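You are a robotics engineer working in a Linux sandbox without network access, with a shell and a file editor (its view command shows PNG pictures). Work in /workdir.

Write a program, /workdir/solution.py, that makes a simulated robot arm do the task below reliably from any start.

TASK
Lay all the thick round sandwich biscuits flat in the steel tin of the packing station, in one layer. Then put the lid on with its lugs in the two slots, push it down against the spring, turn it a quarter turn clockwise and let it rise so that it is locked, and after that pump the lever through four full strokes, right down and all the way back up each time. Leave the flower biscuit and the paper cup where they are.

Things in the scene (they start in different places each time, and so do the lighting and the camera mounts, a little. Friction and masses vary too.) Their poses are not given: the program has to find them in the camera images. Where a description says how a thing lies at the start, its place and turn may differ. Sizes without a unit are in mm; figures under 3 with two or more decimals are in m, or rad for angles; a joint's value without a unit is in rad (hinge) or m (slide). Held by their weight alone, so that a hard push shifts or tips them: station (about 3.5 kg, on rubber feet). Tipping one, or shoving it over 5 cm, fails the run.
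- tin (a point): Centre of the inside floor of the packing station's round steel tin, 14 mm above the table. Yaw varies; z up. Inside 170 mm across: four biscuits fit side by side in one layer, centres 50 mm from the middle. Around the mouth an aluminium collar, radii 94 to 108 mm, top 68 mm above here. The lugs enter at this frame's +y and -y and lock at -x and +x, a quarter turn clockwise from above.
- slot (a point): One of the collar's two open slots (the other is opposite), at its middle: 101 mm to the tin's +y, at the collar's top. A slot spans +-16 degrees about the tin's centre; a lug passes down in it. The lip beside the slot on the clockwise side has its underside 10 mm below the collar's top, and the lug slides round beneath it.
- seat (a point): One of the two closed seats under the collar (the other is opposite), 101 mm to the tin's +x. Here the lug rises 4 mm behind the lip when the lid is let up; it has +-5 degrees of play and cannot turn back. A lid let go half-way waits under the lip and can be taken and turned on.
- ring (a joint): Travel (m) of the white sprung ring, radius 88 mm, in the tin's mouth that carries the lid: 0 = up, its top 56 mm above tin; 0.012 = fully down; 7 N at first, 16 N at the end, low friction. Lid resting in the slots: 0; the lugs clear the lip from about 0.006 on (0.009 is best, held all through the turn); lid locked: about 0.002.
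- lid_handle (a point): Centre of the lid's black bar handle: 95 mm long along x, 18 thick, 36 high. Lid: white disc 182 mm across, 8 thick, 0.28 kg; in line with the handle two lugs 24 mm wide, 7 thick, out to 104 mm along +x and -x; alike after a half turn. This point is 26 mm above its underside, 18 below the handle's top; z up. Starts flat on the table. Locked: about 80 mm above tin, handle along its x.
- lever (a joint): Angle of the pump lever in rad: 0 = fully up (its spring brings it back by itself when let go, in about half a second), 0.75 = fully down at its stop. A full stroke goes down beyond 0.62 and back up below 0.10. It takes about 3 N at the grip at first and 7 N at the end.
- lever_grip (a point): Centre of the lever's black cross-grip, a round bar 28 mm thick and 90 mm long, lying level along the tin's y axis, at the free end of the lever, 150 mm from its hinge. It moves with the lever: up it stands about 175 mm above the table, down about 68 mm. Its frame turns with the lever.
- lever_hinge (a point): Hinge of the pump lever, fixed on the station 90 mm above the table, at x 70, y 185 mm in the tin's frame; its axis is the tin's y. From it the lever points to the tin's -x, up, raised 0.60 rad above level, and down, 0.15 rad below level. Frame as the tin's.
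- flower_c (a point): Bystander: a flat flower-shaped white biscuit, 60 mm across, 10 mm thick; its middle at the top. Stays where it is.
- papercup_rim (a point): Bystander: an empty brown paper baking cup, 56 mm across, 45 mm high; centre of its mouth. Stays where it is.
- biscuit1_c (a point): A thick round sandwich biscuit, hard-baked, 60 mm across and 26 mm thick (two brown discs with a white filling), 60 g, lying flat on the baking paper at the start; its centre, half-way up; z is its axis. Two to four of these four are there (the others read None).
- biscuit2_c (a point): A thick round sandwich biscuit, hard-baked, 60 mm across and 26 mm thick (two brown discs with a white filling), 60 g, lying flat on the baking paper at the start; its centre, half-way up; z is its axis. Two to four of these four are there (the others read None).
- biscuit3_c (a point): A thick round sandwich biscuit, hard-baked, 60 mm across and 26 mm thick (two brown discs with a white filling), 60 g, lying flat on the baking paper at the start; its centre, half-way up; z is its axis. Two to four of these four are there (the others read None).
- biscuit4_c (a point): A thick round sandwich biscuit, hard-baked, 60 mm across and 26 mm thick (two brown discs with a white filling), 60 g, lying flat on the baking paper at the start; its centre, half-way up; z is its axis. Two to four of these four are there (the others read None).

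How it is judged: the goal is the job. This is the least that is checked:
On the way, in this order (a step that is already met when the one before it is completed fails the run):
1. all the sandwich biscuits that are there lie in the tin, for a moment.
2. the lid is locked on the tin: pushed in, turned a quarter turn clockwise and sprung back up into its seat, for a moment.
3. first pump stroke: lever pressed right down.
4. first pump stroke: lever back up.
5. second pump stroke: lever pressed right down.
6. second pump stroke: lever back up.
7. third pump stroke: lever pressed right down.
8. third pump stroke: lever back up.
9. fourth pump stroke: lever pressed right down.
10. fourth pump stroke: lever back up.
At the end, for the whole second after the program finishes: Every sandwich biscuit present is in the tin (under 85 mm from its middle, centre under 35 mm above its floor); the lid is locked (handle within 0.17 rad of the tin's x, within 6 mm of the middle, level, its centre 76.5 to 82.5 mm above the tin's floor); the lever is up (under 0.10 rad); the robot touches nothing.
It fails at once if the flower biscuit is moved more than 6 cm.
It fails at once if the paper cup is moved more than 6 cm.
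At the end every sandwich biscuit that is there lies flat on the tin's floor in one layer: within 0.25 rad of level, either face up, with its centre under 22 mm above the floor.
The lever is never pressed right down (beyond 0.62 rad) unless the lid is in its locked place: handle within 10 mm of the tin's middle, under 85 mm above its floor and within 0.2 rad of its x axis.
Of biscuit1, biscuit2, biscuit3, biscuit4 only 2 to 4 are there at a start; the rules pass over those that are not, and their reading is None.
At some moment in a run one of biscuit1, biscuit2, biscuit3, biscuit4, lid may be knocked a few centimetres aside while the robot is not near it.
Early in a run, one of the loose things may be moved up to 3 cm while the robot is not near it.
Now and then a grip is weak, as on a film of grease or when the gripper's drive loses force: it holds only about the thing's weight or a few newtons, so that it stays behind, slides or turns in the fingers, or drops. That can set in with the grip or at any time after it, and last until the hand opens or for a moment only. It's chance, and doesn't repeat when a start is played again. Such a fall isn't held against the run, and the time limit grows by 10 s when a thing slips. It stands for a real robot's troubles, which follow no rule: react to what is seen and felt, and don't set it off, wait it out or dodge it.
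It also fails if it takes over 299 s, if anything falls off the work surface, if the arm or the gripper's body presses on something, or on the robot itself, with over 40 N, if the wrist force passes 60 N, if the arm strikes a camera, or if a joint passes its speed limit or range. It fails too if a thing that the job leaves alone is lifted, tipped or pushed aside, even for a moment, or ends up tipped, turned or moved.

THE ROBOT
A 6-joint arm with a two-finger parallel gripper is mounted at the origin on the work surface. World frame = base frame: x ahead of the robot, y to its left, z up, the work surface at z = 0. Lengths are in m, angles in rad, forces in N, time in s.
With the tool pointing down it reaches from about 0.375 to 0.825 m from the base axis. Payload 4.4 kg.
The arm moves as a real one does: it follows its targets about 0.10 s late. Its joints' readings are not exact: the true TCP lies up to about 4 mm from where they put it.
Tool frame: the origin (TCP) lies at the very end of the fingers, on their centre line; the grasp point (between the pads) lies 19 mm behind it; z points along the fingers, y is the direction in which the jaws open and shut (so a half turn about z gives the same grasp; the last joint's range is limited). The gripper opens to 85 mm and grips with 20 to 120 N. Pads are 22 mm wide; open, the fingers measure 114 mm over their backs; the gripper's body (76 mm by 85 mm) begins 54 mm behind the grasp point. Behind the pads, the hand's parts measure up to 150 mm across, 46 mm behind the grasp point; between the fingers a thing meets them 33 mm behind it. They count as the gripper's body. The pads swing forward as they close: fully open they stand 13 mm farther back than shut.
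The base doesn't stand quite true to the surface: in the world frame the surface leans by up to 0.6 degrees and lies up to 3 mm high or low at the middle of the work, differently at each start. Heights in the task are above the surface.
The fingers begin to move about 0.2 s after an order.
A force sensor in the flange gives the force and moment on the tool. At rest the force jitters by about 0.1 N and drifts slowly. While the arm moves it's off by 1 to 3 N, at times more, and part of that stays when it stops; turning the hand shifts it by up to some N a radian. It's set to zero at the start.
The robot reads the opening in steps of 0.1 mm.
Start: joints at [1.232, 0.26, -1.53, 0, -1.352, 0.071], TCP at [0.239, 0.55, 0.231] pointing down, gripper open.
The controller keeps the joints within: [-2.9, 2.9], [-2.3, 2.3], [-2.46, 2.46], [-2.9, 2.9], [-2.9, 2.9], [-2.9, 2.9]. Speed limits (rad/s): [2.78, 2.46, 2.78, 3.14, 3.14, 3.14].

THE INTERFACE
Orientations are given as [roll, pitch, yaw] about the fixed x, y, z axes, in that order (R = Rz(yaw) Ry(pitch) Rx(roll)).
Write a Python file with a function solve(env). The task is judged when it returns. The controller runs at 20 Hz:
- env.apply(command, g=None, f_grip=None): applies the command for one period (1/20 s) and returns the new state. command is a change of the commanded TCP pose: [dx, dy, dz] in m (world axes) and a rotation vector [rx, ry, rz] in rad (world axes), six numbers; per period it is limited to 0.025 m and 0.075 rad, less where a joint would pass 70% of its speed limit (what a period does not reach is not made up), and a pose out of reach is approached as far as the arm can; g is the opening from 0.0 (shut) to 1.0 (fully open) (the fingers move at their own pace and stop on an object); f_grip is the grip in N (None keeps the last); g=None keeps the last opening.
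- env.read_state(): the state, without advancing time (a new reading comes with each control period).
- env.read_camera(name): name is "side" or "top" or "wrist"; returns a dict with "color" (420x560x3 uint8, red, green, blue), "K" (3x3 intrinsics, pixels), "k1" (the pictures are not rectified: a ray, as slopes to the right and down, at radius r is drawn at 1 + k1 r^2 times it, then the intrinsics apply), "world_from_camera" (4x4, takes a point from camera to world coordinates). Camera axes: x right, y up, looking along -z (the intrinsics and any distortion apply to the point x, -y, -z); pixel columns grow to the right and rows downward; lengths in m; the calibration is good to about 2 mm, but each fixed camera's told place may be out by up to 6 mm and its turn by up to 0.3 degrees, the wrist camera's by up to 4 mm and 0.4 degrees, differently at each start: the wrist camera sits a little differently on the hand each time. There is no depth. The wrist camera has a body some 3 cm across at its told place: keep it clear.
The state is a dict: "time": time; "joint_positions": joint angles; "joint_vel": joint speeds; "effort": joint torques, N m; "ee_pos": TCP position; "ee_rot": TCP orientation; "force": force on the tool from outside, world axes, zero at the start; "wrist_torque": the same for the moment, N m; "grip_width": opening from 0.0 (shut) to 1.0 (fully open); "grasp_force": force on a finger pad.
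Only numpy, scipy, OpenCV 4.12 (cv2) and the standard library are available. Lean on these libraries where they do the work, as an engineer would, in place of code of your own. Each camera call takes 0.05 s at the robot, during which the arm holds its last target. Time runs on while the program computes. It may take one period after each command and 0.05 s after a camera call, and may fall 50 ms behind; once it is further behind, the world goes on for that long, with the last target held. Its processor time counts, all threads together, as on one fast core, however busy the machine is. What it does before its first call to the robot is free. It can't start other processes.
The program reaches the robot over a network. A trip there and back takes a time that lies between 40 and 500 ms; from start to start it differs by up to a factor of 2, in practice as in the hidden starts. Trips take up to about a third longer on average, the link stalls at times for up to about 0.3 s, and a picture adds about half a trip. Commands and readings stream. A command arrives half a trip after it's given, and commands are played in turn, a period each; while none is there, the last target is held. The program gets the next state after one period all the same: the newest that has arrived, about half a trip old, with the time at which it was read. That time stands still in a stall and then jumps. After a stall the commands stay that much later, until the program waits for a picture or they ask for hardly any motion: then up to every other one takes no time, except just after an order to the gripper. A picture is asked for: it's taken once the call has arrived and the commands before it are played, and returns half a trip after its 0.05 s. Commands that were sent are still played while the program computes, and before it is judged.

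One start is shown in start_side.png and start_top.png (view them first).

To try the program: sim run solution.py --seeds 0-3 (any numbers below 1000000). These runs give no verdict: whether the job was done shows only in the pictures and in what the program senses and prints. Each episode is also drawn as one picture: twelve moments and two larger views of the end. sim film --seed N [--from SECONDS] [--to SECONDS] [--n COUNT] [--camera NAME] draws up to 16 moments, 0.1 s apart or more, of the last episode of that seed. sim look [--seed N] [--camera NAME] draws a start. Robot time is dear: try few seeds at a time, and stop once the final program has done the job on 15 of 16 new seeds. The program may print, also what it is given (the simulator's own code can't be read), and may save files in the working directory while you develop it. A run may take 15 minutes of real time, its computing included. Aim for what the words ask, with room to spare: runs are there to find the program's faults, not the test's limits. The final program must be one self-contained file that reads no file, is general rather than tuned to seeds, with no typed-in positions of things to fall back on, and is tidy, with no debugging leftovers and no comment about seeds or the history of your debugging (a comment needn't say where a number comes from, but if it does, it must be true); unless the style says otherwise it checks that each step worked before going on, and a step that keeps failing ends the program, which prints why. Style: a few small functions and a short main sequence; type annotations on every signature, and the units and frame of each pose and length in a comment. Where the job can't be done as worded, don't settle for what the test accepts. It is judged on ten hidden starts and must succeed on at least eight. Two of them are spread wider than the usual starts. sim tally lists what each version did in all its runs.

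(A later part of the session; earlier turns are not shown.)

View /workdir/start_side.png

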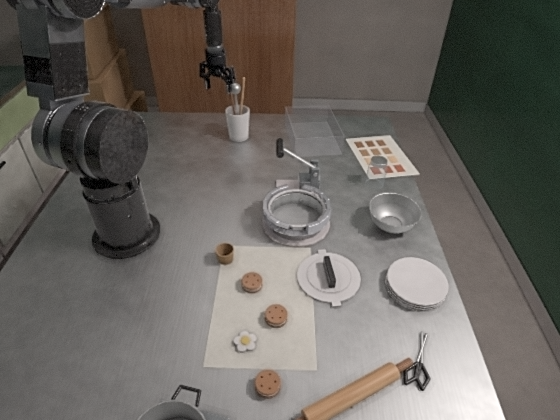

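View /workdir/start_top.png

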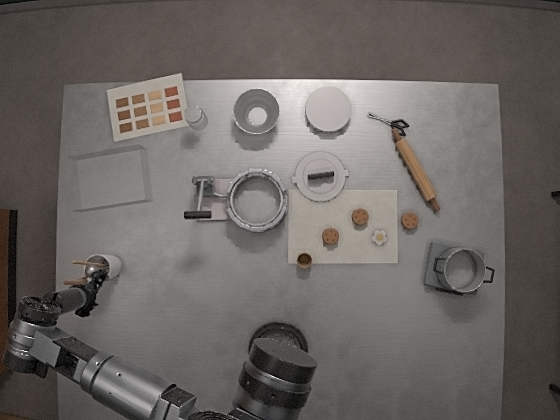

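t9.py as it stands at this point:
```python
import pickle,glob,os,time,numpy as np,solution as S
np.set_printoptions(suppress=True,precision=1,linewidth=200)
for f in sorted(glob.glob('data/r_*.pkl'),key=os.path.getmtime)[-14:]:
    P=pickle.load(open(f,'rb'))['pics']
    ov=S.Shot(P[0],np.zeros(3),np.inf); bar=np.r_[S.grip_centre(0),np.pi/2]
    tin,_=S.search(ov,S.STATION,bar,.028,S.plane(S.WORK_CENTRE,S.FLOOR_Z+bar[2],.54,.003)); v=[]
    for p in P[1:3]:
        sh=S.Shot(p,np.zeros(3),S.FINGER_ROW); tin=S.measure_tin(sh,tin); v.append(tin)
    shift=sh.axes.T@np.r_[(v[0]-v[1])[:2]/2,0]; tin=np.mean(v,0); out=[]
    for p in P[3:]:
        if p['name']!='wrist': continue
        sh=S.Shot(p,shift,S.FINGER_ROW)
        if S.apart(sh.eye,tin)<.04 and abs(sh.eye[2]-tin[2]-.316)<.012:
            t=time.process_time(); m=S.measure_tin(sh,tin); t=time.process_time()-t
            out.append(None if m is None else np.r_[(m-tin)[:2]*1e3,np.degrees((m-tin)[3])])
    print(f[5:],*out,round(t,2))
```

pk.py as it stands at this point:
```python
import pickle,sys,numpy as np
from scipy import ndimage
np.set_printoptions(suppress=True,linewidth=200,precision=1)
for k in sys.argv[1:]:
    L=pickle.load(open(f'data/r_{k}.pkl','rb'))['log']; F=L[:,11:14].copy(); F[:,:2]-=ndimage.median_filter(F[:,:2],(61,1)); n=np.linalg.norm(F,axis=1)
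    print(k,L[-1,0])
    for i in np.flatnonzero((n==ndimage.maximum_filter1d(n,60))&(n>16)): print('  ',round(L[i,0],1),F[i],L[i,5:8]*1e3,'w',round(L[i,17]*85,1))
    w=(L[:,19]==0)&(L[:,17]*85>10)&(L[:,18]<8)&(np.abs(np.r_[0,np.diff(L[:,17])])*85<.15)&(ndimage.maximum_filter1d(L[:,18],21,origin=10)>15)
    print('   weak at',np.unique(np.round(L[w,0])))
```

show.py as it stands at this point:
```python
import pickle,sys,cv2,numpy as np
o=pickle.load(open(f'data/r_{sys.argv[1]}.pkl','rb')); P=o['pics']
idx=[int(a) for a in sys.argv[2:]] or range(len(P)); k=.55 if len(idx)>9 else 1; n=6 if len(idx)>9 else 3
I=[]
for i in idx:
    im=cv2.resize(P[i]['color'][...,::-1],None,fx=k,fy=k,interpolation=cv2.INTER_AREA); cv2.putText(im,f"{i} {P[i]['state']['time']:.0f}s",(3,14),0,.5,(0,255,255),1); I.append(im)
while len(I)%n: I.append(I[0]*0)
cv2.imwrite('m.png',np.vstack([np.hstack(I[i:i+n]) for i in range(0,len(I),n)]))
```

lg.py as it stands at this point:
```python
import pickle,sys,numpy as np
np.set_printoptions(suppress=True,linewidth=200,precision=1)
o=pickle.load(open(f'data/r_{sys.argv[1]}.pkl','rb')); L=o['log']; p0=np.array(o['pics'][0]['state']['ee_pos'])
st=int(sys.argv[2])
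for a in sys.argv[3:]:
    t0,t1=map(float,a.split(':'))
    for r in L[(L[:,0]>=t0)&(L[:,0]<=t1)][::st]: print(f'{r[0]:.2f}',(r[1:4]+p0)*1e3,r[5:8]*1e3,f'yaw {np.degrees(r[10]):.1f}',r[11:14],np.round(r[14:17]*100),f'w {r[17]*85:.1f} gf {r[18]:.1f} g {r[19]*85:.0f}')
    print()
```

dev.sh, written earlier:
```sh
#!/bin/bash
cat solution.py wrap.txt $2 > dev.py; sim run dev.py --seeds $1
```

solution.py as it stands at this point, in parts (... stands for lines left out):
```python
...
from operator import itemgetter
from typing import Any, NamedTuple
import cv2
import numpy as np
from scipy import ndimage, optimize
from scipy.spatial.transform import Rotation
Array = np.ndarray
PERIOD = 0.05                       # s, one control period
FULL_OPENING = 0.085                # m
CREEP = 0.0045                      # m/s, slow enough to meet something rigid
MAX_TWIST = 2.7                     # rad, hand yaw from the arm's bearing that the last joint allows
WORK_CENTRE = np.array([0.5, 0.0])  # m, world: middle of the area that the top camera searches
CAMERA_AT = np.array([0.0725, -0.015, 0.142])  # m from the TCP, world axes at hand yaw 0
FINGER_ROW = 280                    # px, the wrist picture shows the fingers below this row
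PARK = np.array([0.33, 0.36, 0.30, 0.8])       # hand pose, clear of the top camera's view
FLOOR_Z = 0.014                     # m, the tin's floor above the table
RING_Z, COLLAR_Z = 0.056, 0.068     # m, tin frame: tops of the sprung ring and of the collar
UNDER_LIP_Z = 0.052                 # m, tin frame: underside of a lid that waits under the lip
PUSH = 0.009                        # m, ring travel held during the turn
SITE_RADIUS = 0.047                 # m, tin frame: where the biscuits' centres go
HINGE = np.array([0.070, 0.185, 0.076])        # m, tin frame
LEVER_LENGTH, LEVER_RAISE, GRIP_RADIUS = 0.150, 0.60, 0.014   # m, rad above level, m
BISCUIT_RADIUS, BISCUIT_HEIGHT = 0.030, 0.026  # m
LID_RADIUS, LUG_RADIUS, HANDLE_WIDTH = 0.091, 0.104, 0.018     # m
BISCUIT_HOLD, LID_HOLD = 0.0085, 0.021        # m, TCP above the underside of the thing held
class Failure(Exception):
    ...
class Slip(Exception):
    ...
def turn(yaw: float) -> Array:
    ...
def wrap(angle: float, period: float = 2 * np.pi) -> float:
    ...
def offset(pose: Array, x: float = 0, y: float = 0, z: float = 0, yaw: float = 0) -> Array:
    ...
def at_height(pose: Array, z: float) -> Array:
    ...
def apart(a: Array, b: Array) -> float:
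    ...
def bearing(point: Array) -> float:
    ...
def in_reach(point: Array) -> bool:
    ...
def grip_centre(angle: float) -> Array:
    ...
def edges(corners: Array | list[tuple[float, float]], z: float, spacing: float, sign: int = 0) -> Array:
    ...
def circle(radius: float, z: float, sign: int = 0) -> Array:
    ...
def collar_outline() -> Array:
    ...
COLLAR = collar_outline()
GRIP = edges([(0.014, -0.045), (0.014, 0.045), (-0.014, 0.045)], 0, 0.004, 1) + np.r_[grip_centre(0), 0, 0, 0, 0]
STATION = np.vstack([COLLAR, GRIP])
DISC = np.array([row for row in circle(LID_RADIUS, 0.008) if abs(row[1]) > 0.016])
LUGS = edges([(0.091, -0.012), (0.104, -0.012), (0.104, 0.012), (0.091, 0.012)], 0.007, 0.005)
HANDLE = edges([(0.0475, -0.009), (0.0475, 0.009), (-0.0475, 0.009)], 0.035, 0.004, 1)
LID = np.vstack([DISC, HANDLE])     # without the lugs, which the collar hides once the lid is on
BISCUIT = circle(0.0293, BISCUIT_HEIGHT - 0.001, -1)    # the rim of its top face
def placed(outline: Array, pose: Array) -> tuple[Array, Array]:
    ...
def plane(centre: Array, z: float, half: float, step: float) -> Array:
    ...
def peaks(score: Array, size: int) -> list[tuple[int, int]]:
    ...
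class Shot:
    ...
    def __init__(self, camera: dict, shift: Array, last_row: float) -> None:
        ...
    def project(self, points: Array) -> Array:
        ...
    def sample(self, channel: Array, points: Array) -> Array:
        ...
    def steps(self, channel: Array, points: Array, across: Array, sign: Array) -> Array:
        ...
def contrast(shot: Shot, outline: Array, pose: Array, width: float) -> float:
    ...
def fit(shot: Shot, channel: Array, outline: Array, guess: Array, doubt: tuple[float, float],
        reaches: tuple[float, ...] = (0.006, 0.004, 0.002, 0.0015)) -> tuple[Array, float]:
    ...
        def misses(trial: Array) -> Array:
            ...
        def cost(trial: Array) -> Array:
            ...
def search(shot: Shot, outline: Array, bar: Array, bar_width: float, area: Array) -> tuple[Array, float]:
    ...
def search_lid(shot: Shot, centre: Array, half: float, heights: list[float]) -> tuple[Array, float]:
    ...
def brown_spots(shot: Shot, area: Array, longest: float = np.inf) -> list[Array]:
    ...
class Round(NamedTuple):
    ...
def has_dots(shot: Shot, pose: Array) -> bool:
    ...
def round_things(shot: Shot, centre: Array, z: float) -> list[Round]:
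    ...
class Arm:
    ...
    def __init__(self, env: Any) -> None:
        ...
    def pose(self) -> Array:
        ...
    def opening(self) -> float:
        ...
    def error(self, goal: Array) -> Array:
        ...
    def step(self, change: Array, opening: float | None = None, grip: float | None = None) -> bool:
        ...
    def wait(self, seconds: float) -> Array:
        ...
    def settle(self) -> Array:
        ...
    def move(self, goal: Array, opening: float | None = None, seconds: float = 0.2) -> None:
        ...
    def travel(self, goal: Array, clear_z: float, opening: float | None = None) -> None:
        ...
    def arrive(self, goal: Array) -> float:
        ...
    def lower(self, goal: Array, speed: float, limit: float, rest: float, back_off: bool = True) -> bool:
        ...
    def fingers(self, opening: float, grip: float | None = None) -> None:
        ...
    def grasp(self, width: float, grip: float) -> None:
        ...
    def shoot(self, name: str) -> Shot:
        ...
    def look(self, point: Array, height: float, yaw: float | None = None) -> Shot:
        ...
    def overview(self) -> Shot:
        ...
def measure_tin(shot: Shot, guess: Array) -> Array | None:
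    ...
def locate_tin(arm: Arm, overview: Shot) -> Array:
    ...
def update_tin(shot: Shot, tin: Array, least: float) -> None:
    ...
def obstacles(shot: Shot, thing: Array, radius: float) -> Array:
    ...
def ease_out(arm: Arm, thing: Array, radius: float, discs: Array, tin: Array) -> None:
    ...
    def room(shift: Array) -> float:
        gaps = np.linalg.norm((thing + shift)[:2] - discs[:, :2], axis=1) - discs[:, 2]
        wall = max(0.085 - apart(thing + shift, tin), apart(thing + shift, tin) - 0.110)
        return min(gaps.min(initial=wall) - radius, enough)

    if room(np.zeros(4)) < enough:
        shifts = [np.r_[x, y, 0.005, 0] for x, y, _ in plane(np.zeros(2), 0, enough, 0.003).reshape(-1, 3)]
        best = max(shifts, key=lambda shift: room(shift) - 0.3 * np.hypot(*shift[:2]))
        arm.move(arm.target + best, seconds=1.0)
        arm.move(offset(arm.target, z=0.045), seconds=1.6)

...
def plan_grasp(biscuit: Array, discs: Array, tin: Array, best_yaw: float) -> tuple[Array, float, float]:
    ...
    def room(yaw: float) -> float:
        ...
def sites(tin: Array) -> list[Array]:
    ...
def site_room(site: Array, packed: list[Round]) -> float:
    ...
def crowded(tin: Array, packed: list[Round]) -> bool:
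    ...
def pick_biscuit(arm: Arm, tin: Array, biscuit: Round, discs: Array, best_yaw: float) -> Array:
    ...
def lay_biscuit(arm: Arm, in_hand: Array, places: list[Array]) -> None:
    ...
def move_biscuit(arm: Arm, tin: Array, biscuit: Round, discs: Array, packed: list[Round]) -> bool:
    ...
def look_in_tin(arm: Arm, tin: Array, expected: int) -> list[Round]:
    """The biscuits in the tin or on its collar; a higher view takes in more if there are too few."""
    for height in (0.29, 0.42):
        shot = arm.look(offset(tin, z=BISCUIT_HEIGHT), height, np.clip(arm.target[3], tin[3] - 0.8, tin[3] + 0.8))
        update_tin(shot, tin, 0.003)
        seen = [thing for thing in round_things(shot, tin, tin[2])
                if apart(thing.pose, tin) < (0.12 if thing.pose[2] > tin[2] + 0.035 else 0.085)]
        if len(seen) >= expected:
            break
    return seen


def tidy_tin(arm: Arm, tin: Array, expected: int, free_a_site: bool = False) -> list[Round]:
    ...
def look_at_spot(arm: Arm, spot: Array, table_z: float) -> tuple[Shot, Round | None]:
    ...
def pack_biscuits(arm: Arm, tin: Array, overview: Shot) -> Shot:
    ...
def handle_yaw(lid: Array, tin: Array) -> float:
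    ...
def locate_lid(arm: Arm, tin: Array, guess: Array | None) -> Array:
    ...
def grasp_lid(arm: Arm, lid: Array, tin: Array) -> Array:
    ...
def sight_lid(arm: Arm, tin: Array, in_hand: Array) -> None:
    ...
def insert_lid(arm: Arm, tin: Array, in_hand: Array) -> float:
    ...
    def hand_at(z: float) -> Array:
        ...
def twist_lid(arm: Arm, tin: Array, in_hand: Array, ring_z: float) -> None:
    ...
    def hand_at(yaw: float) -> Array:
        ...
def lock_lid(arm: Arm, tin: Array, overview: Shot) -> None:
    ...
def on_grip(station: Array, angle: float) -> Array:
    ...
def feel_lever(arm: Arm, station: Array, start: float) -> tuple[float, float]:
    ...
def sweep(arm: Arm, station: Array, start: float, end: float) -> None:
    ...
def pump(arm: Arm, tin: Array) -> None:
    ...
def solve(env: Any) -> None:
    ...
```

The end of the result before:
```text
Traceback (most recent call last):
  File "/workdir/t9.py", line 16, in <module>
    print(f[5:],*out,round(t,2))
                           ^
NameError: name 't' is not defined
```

```bash
cd /workdir && sed -i 's/out=\[\]/out=[]; t=0/' t9.py && python3 t9.py
```

```text
r_873.pkl 0
r_5400.pkl None None [-0.2 -0.6  0.2] 0.15
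r_5622.pkl [-0.3  0.4 -0.4] [-0.1  0.  -0.3] 0.16
r_9183.pkl [ 0.1  0.7 -0.5] [0.1 0.6 0.1] [ 0.4 -0.1  0.8] 0.15
r_1023.pkl [ 0.1  0.2 -0.5] [0.4 0.5 0.3] 0.14
r_9089.pkl [ 0.6  0.5 -0.2] [ 0.6  0.5 -0.2] [0.5 0.6 0.3] [0.6 0.4 0.4] [ 0.6  0.3 -0.2] 0.13
r_865.pkl [-0.   0.  -0.1] [-0.  0. -0.] [-0.3  0.   0.4] 0.12
r_6236.pkl [0.1 0.2 0. ] [-0.3  0.1  0.3] [-0.6  0.6 -0.1] [0.4 0.3 0.1] 0.14
r_960.pkl [ 0.9  1.8 -0.5] [-0.5  0.6 -0.1] None [ 0.   0.5 -0.1] 0.16
r_7659.pkl [-0.4  0.1 -0. ] [ 0.4  0.3 -0.3] [ 0.5  0.2 -0.1] 0.15
r_9086.pkl [-0.4  0.3 -0.1] [ 0.3  0.2 -0.3] [ 0.4  0.3 -0.8] [0.  0.3 0.1] [-0.2  0.4  0.2] [ 0.1  0.3 -0.1] [ 0.4  0.4 -0.4] 0.12
r_6730.pkl [ 0.1  0.  -0.2] None None [ 0.2  0.  -0.2] 0.12
r_2963.pkl [-0.2  0.4 -0. ] [0.3 0.8 0.4] [0.2 0.9 0.6] [-0.1  0.3  0.3] 0.14
r_8767.pkl None [-0.1  0.   0.2] [-0.1 -0.   0.3] [-2.7 -0.5 -0.3] [-3.3 -0.5  0.3] 0.15
```

```bash
cd /workdir && sed -i 's/update_tin(shot, tin, 0.003)/update_tin(shot, tin, 0.002)/' solution.py && for s in 203 9; do (cat solution.py wrap.txt; echo "# $s") > dev_$s.py; sim run dev_$s.py --seeds $s; done; ./dev.sh 207; sim tally | tail -5
```

```text
seed 203: ran (199.47 s, 2.38 s of it while the program computed)
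  peaks (forces smoothed over 0.04 s; joint_speed as a share of its limit): {'wrist_N': 29.81, 'joint_speed': 0.59}
  printed:
    4 biscuits lie flat in the tin
    lid locked, 1.3 mm and 0.011 rad from its place
    four strokes pumped, the lever is up
    rec 2707
seed 203 drawn, picture: /workdir/pics/film_46_203.png
1 run
seed 9: ran (201.49 s, 2.77 s of it while the program computed)
  peaks (forces smoothed over 0.04 s; joint_speed as a share of its limit): {'wrist_N': 49.39, 'joint_speed': 0.56}
  printed:
    biscuit: the grip is lost
    4 biscuits lie flat in the tin
    lid locked, 0.6 mm and 0.004 rad from its place
    four strokes pumped, the lever is up
    rec 9086
seed 9 drawn, picture: /workdir/pics/film_47_9.png
1 run
seed 207: ran (169.82 s, 2.31 s of it while the program computed)
  peaks (forces smoothed over 0.04 s; joint_speed as a share of its limit): {'wrist_N': 17.53, 'joint_speed': 0.58}
  printed:
    3 biscuits lie flat in the tin
    lid locked, 0.8 mm and 0.008 rad from its place
    four strokes pumped, the lever is up
    rec 8767
seed 207 drawn, picture: /workdir/pics/film_48_207.png
1 run
version 23, dev.py: 2 runs, on seeds 207; peak wrist force 22 N, highest fall 1 mm, largest shift of a thing to be left alone 0 mm
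version 24, dev_203.py: 1 runs, on seeds 203; peak wrist force 30 N, highest fall 2 mm, largest shift of a thing to be left alone 6 mm
version 25, dev_9.py: 1 runs, on seeds 9; peak wrist force 49 N, highest fall 0 mm, largest shift of a thing to be left alone 6 mm
version 26, dev.py: 1 runs, on seeds 207; peak wrist force 18 N, highest fall 1 mm, largest shift of a thing to be left alone 0 mm
The program as it stands hasn't run.
```

```bash
cd /workdir && python3 pk.py 2707 9086; python3 show.py 9086; a=$(sim film --seed 203 --from 130 --to 137 --n 4 --camera side | cut -d' ' -f2); b=$(sim film --seed 203 --from 0 --to 195 --n 4 --camera top| cut -d' ' -f2);  python3 - $a $b <<'E'
import cv2,sys,numpy as np
R=[]
for f,(y,x) in zip(sys.argv[1:],((290,285),(150,330))):
    im=cv2.imread(f); R.append(np.hstack([cv2.resize(im[i*450+y:i*450+y+100,j*600+x:j*600+x+100],None,fx=4,fy=4,interpolation=cv2.INTER_CUBIC) for i in (0,1) for j in (0,1)]))
cv2.imwrite('m2.png',np.vstack(R))
E
```

View /workdir/m2.png

View /workdir/m.png

```text
2707 198.0333
   22.5 [-0.5 -0.2 19.7] [524.1 -27.9   1.9] w 59.1
   47.2 [-0.9  0.1 16.9] [ 449.1 -103.1    2. ] w 59.1
   96.3 [-0.2  0.5 18.5] [ 361.4 -334.1    0.8] w 59.2
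   131.9 [-4.5 -5.9 31.7] [ 608.6 -302.2   17.2] w 17.2
   weak at []
9086 199.9917
   20.7 [-1.3  0.9 21. ] [449.8 -28.4   5. ] w 58.9
   29.9 [-0.4  3.8 16.9] [441.1 -26.2   5.2] w 58.9
   54.4 [-0.6 -0.1 18.9] [ 436.  -175.1    4.7] w 59.1
   65.0 [-3.1 -0.5 27.2] [486.9 189.7  23.1] w 58.6
   78.1 [ 0.2  0.7 17.2] [ 518.  -240.6    4.9] w 58.9
   132.7 [ 5.9  9.7 55.2] [ 589.9 -102.7   17.2] w 17.1
   168.7 [-10.7   4.9  11. ] [442.9 337.2 184.1] w -0.0
   178.0 [-14.9   6.   14.8] [442.9 337.1 183.6] w -0.0
   weak at [21. 57.]
```

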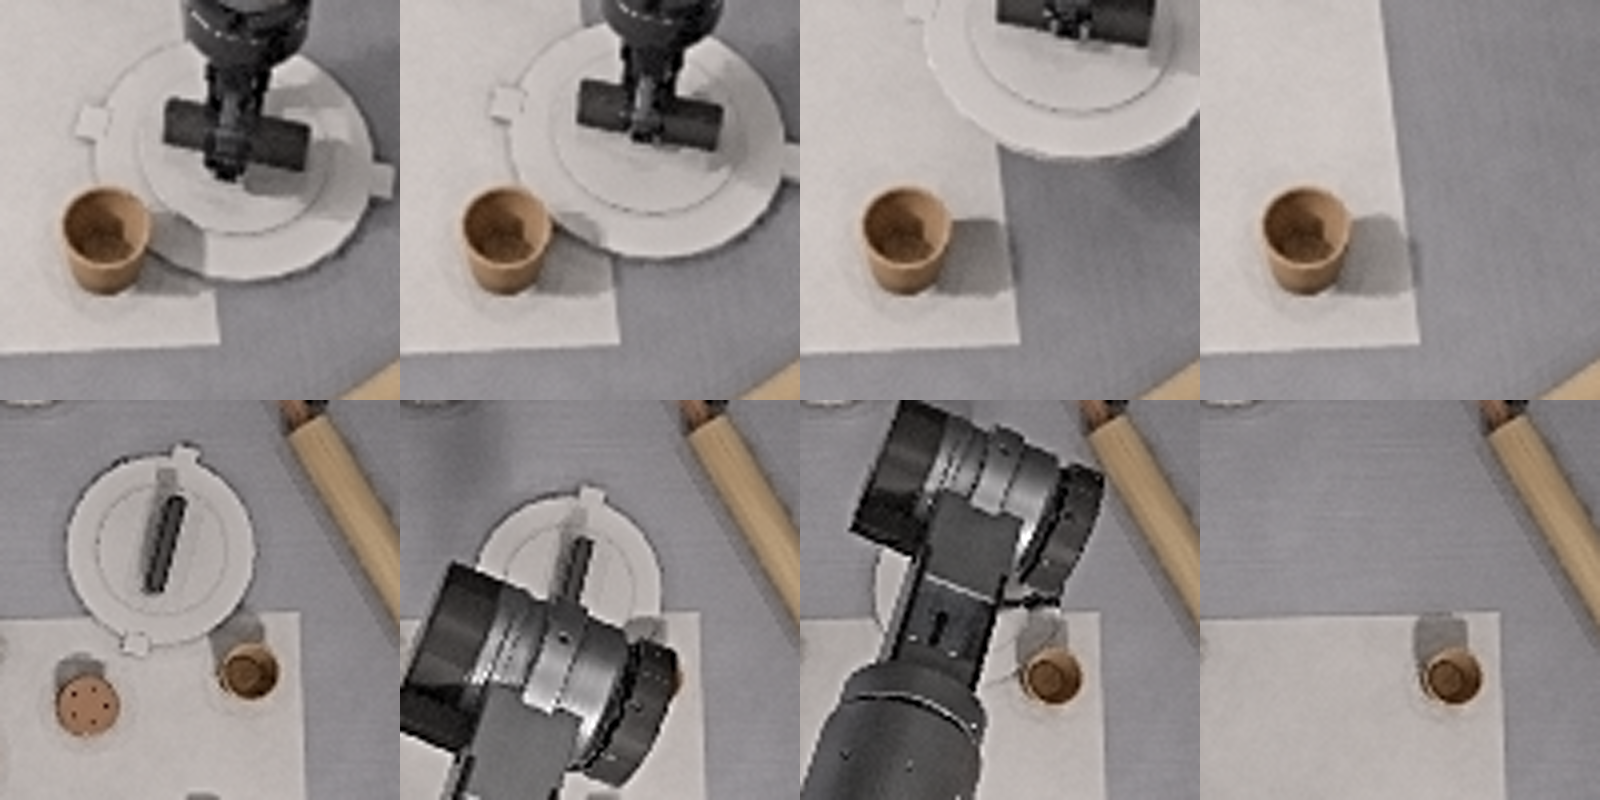

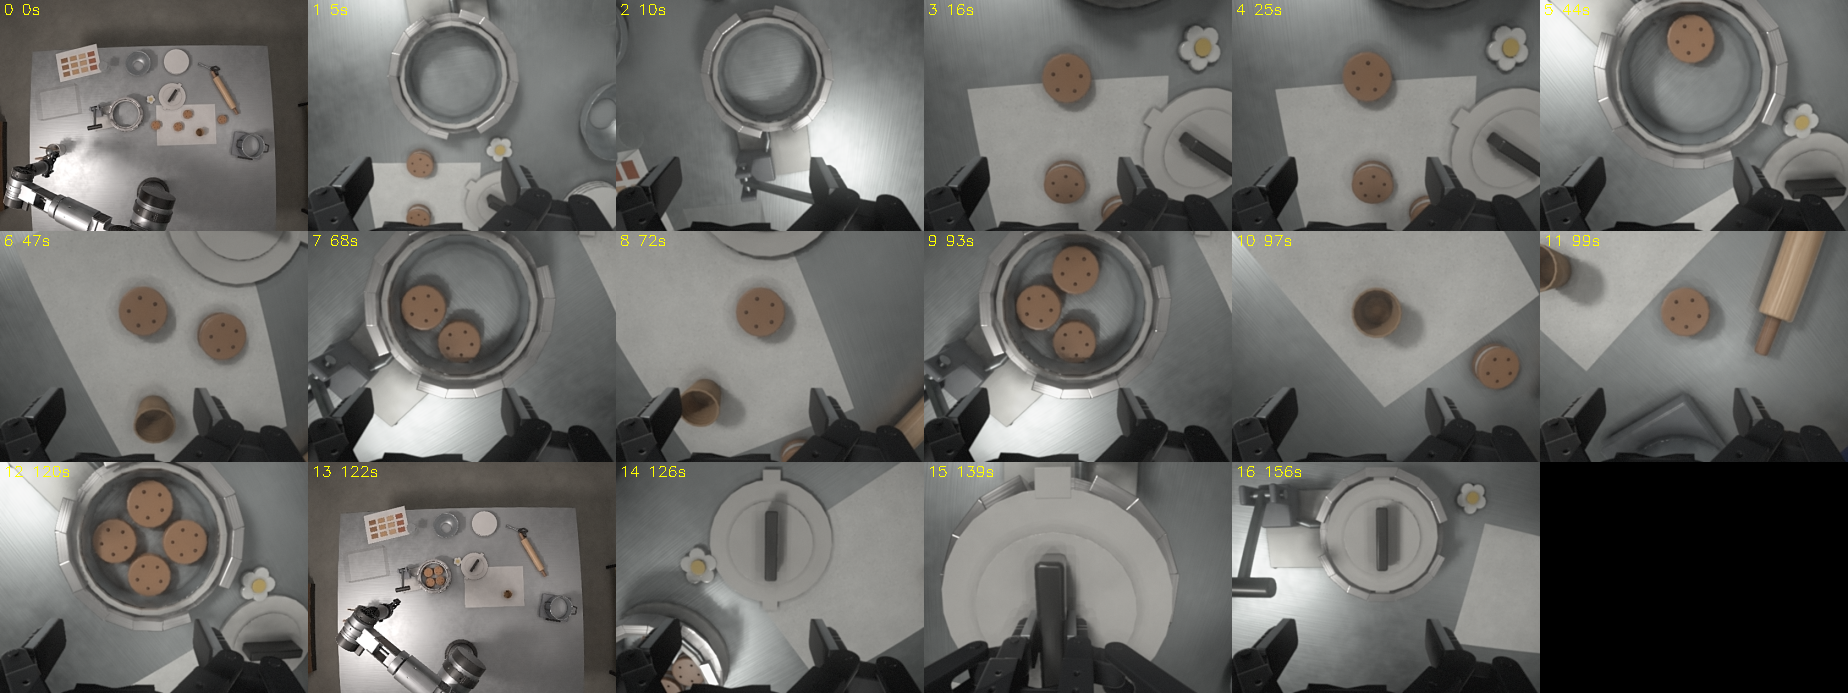

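```bash
cd /workdir && python3 lg.py 9086 2 131.5:134 167.5:169.3; python3 lg.py 2707 2 131.3:133
```

```text
131.53 [ 589.7 -102.9   16.6] [ 589.8 -102.6   17.2] yaw -34.7 [-5.3 -2.2 -0.2] [ 1. -4. 11.] w 50.0 gf 0.0 g 0
131.63 [ 589.7 -102.9   16.6] [ 589.8 -102.6   17.2] yaw -34.7 [-5.4 -2.1 -0.3] [ 1. -4. 11.] w 49.4 gf 0.0 g 0
131.73 [ 589.7 -102.9   16.6] [ 589.8 -102.6   17.2] yaw -34.7 [-5.3 -2.1 -0.5] [ 1. -3. 11.] w 35.6 gf 0.0 g 0
131.82 [ 589.7 -102.9   16.6] [ 589.8 -102.6   17.2] yaw -34.7 [-5.1 -2.2 -0.4] [ 1. -4. 11.] w 23.1 gf 0.0 g 0
131.93 [ 589.7 -102.9   16.6] [ 590.  -102.6   17.3] yaw -34.7 [-5.5 -3.  21.5] [-46.  22.  13.] w 17.1 gf 51.0 g 0
132.03 [ 589.7 -102.9   16.6] [ 590.  -102.6   17.3] yaw -34.7 [-5.7 -2.9 21.8] [-49.  23.  12.] w 17.1 gf 51.0 g 0
132.08 [ 589.7 -102.9   16.6] [ 590.  -102.6   17.3] yaw -34.7 [-5.3 -3.1 21.9] [-50.  23.  12.] w 17.1 gf 51.0 g 0
132.22 [ 589.5 -103.    16.7] [ 590.  -102.6   17.3] yaw -34.7 [-5.5 -3.  21.8] [-49.  23.  12.] w 17.1 gf 51.0 g 0
132.33 [ 588.8 -103.7   16.9] [ 590.  -102.6   17.3] yaw -34.7 [-5.5 -3.1 21.6] [-50.  23.  13.] w 17.1 gf 51.0 g 0
132.42 [ 587.2 -105.3   17.4] [ 590.  -102.6   17.3] yaw -34.7 [-5.6 -3.2 21.8] [-50.  23.  13.] w 17.1 gf 51.0 g 0
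132.53 [ 584.9 -107.6   18.2] [ 590.  -102.6   17.3] yaw -34.7 [-5.6 -3.1 21.7] [-49.  23.   7.] w 17.1 gf 51.0 g 0
132.62 [ 582.2 -110.4   19.1] [ 589.9 -102.6   17.3] yaw -34.6 [ 0.1 -2.9 31.5] [-51. -78.  -2.] w 17.1 gf 52.3 g 0
132.71 [ 579.4 -113.1   20. ] [ 589.8 -102.9   17.3] yaw -34.5 [ 0.6  6.8 46. ] [125. -85.  -3.] w 17.1 gf 54.5 g 0
132.83 [ 577.1 -115.4   20.8] [ 587.1 -105.1   17.3] yaw -34.4 [ 1.3  3.9 33.9] [  60. -104.   11.] w 17.1 gf 52.7 g 0
132.93 [ 575.5 -117.    21.3] [ 583.1 -107.9   17.4] yaw -34.4 [-1.2  0.2 20.8] [ 25. -71.  12.] w 17.1 gf 50.9 g 0
133.03 [ 574.8 -117.7   21.6] [ 579.4 -110.5   17.5] yaw -34.4 [-3.7 -0.2  9.4] [ -1. -44.  11.] w 17.1 gf 49.3 g 0
133.13 [ 574.7 -117.9   21.6] [ 575.7 -113.1   17.5] yaw -34.5 [-4.1 -1.8  1.8] [-18. -28.  13.] w 17.1 gf 48.6 g 0
133.22 [ 574.7 -117.9   21.7] [ 573.9 -114.5   17.7] yaw -34.5 [-4.8 -1.1 -0.7] [-10. -22.  14.] w 16.9 gf 48.7 g 0
133.33 [ 574.7 -117.9   22.3] [ 573.3 -116.2   19. ] yaw -34.6 [-4.7 -1.4 -2.7] [ 0. -2. 10.] w 16.9 gf 48.8 g 0
133.43 [ 574.7 -117.9   23.8] [ 573.8 -116.9   20.3] yaw -34.6 [-5.5 -1.8 -2.7] [-0. -3. 11.] w 16.9 gf 48.8 g 0
133.53 [ 574.7 -117.9   26.3] [ 574.4 -117.3   21.4] yaw -34.7 [-5.5 -2.  -2.9] [ 0. -3. 11.] w 16.9 gf 48.8 g 0
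133.63 [ 574.7 -117.9   29.7] [ 574.8 -117.5   22.2] yaw -34.7 [-5.8 -1.8 -3.4] [ 0. -2. 10.] w 16.9 gf 48.8 g 0
133.72 [ 574.7 -117.9   34. ] [ 575.5 -117.7   23.5] yaw -34.7 [-5.4 -2.4 -3.1] [ 0. -2. 11.] w 16.9 gf 48.8 g 0
133.83 [ 574.7 -117.9   38.9] [ 574.9 -117.7   26.1] yaw -34.7 [-5.1 -2.5 -3.6] [ 0. -2. 11.] w 16.9 gf 48.8 g 0
133.86 [ 574.7 -117.9   44.1] [ 574.6 -117.7   26.9] yaw -34.7 [-4.9 -2.7 -3.5] [-0. -1. 11.] w 16.9 gf 48.8 g 0

167.50 [418.5 331.3 135.6] [409.9 330.  112. ] yaw 10.0 [ 0.8 -5.4  4.4] [-68. -72.   4.] w 0.0 gf 2.5 g 0
167.58 [420.9 331.7 142.3] [410.4 330.5 117.6] yaw 10.1 [ 0.1 -4.9  3.6] [-52. -76.   5.] w 0.0 gf 2.2 g 0
167.70 [423.6 332.2 148.9] [413.  331.6 127.5] yaw 10.2 [-6.5 -7.1  5.2] [-90.  78.   5.] w 0.0 gf 3.1 g 0
167.78 [426.5 332.7 155.2] [415.9 332.4 134.2] yaw 10.2 [-8.3 -6.5  5.4] [-68. 105.   5.] w 0.0 gf 3.4 g 0
167.89 [429.5 333.3 161.1] [418.6 332.9 141.6] yaw 10.1 [-9.1 -4.3  6.3] [-42. 110.   6.] w 0.0 gf 3.5 g 0
167.99 [432.6 333.8 166.5] [421.2 333.4 148. ] yaw 10.1 [-8.2 -4.2  5.8] [-37. 103.   7.] w 0.0 gf 3.5 g 0
168.10 [435.6 334.3 171.4] [424.4 334.  154.8] yaw 10.1 [-8.4 -5.3  6.3] [-52. 104.   8.] w 0.0 gf 3.6 g 0
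168.20 [438.3 334.8 175.6] [427.7 334.6 161.3] yaw 10.1 [-7.1 -6.4  5.9] [-84.  75.   6.] w 0.0 gf 3.3 g 0
168.30 [440.8 335.3 179.1] [431.2 335.4 167.6] yaw 10.1 [-3.8 -7.5  4.5] [-96.   9.   5.] w 0.0 gf 2.4 g 0
168.39 [442.8 335.6 181.9] [434.6 336.3 173.3] yaw 10.1 [-0.8 -3.9  1.6] [-32. -40.   6.] w 0.0 gf 1.3 g 0
168.45 [444.2 335.9 183.7] [436.8 336.8 176.9] yaw 10.1 [-0.3 -2.9  1.1] [ -7. -46.   7.] w 0.0 gf 1.1 g 0
168.60 [445.  336.  184.7] [441.5 337.3 183. ] yaw 10.1 [-6.7  2.5  5.4] [92. 72.  8.] w -0.0 gf 3.1 g 0
168.70 [445.1 336.  184.9] [442.9 337.2 184.1] yaw 10.0 [-13.6   2.3  11. ] [109. 199.   9.] w -0.0 gf 5.6 g 0
168.79 [446.  336.2 185.9] [443.5 337.2 184.5] yaw 10.1 [-11.5   2.    8.8] [ 92. 156.   8.] w -0.0 gf 4.7 g 0
168.90 [448.  336.5 188.4] [444.5 337.3 185.5] yaw 10.1 [-3.8 -2.5 -0.6] [0. 5. 7.] w -0.0 gf 0.2 g 0
169.00 [450.4 336.9 191.1] [445.3 337.  186.1] yaw 10.0 [-2.8 -2.  -0.5] [ 1. -4.  8.] w 0.0 gf 0.0 g 0
169.09 [451.9 337.2 192.9] [445.8 336.4 187. ] yaw 10.0 [-3.6 -2.5 -1.3] [ 0. -2.  7.] w 0.0 gf 0.0 g 0
169.19 [452.2 337.3 193.3] [448.1 336.8 189.6] yaw 10.0 [-3.2 -2.9 -0.5] [ 1. -3.  7.] w 0.0 gf 0.0 g 0
169.30 [452.2 337.3 193.3] [451.3 337.7 192.8] yaw 10.0 [-2.7 -3.5 -0.5] [ 1. -4.  7.] w 0.0 gf 0.0 g 0

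131.32 [ 606.7 -305.7   16.6] [ 607.1 -305.    17.2] yaw -15.7 [-0.4  6.  17.9] [-15.  20.   2.] w 17.2 gf 51.5 g 0
131.43 [ 607.1 -305.3   16.7] [ 607.1 -305.    17.2] yaw -15.7 [-0.1  6.3 18. ] [-14.  20.   3.] w 17.2 gf 51.5 g 0
131.52 [ 608.2 -304.1   17.1] [ 607.1 -305.    17.2] yaw -15.7 [-0.4  6.1 17.7] [-15.  21.   3.] w 17.2 gf 51.5 g 0
131.62 [ 610.2 -302.2   17.8] [ 607.1 -305.    17.2] yaw -15.7 [-0.2  6.  18. ] [-15.  20.   2.] w 17.2 gf 51.5 g 0
131.72 [ 612.8 -299.6   18.6] [ 607.1 -305.    17.2] yaw -15.7 [-0.4  5.8 18. ] [-15.  20.   3.] w 17.2 gf 51.5 g 0
131.82 [ 615.6 -296.8   19.5] [ 607.5 -304.2   17.2] yaw -15.7 [-1.5  0.4 16.5] [-111.   45.    4.] w 17.2 gf 51.3 g 0
131.92 [ 618.1 -294.2   20.4] [ 608.6 -302.2   17.2] yaw -15.8 [-4.5 -1.3 31.7] [-158.   95.    2.] w 17.2 gf 53.5 g 0
132.02 [ 620.1 -292.3   21.1] [ 611.3 -299.2   17.2] yaw -15.8 [-1.9  1.6 11.1] [-80.  60.   3.] w 17.2 gf 50.7 g 0
132.12 [ 621.3 -291.1   21.4] [ 614.  -295.8   17.2] yaw -15.7 [-0.7  3.1  4.3] [-65.  29.   3.] w 17.2 gf 49.5 g 0
132.22 [ 621.6 -290.7   21.6] [ 615.8 -293.4   17.2] yaw -15.7 [-0.4  3.4  0.6] [-58.   8.   1.] w 17.2 gf 49.1 g 0
132.32 [ 621.7 -290.7   21.6] [ 617.3 -291.2   17.9] yaw -15.7 [-0.1  4.2 -2.8] [-11.   2.   4.] w 17.2 gf 48.8 g 0
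132.43 [ 621.7 -290.7   21.9] [ 619.9 -290.4   19.6] yaw -15.7 [ 0.5  4.7 -2.9] [-13.  -1.   4.] w 17.2 gf 48.8 g 0
132.52 [ 621.7 -290.7   22.9] [ 621.1 -290.3   20.8] yaw -15.7 [ 0.   4.8 -2.6] [-14.  -1.   3.] w 17.2 gf 48.8 g 0
132.62 [ 621.7 -290.7   24.9] [ 621.2 -290.2   21.2] yaw -15.7 [ 0.2  4.6 -2.9] [-15.   0.   4.] w 17.2 gf 48.8 g 0
132.71 [ 621.7 -290.7   27.8] [ 620.9 -290.    21.3] yaw -15.7 [-0.   4.6 -3.5] [-14.   1.   3.] w 17.2 gf 48.8 g 0
132.82 [ 621.7 -290.7   31.7] [ 620.3 -289.7   21.6] yaw -15.7 [ 0.4  4.4 -3.3] [-14.   1.   3.] w 17.2 gf 48.8 g 0
132.91 [ 621.7 -290.7   36.4] [ 619.7 -289.4   22.3] yaw -15.7 [ 0.2  4.4 -3.9] [-15.   2.   2.] w 17.2 gf 48.8 g 0
```

```bash
cd /workdir && python3 - <<'E'
s=open('solution.py').read()
a='''        arm.move(arm.target + best, seconds=1.0)
        arm.move(offset(arm.target, z=0.045), seconds=1.6)
'''
b='''        arm.move(offset(arm.target, z=0.005))       # off the ground first, or it would be dragged and jam
        arm.wait(0.5)
        arm.move(arm.target + best, seconds=1.0)
        arm.move(offset(arm.target, z=0.040), seconds=1.5)
'''
assert a in s
open('solution.py','w').write(s.replace(a,b))
E
cat > f4.txt <<'E'

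# a stray between two sites, against the wall
_lay=lay_biscuit; _mv=move_biscuit; _n=[0]; _t=[None]
def move_biscuit(arm,tin,*a):
    _t[0]=tin; return _mv(arm,tin,*a)
def lay_biscuit(arm,in_hand,places):
    _n[0]+=1
    if _n[0]==2: places=[offset(_t[0],-0.050,0,0,0)]
    _lay(arm,in_hand,places)
E
for s in 203 9; do (cat solution.py wrap.txt; echo "# $s") > dev_$s.py; sim run dev_$s.py --seeds $s; done; ./dev.sh 200 f4.txt; sim tally | tail -4
```

```text
seed 203: ran (201.82 s, 2.25 s of it while the program computed)
  peaks (forces smoothed over 0.04 s; joint_speed as a share of its limit): {'wrist_N': 18.64, 'joint_speed': 0.59}
  printed:
    4 biscuits lie flat in the tin
    lid locked, 1.2 mm and 0.006 rad from its place
    four strokes pumped, the lever is up
    rec 2707
seed 203 drawn, picture: /workdir/pics/film_49_203.png
1 run
seed 9: ran (210.92 s, 2.83 s of it while the program computed)
  peaks (forces smoothed over 0.04 s; joint_speed as a share of its limit): {'wrist_N': 20.53, 'joint_speed': 0.56}
  printed:
    4 biscuits lie flat in the tin
    lid: it touches down too high
    lid locked, 0.6 mm and 0.008 rad from its place
    four strokes pumped, the lever is up
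    rec 9086
seed 9 drawn, picture: /workdir/pics/film_50_9.png
1 run
seed 200: ran (219.52 s, 2.48 s of it while the program computed)
  peaks (forces smoothed over 0.04 s; joint_speed as a share of its limit): {'wrist_N': 19.13, 'joint_speed': 0.58}
  printed:
    laying a biscuit in the tin again
    4 biscuits lie flat in the tin
    lid locked, 1.4 mm and 0.006 rad from its place
    four strokes pumped, the lever is up
    rec 3291
seed 200 drawn, picture: /workdir/pics/film_51_200.png
1 run
version 27, dev_203.py: 1 runs, on seeds 203; peak wrist force 19 N, highest fall 1 mm, largest shift of a thing to be left alone 6 mm
version 28, dev_9.py: 1 runs, on seeds 9; peak wrist force 20 N, highest fall 1 mm, largest shift of a thing to be left alone 6 mm
version 29, dev.py: 1 runs, on seeds 200; peak wrist force 19 N, highest fall 1 mm, largest shift of a thing to be left alone 0 mm
The program as it stands hasn't run.
```

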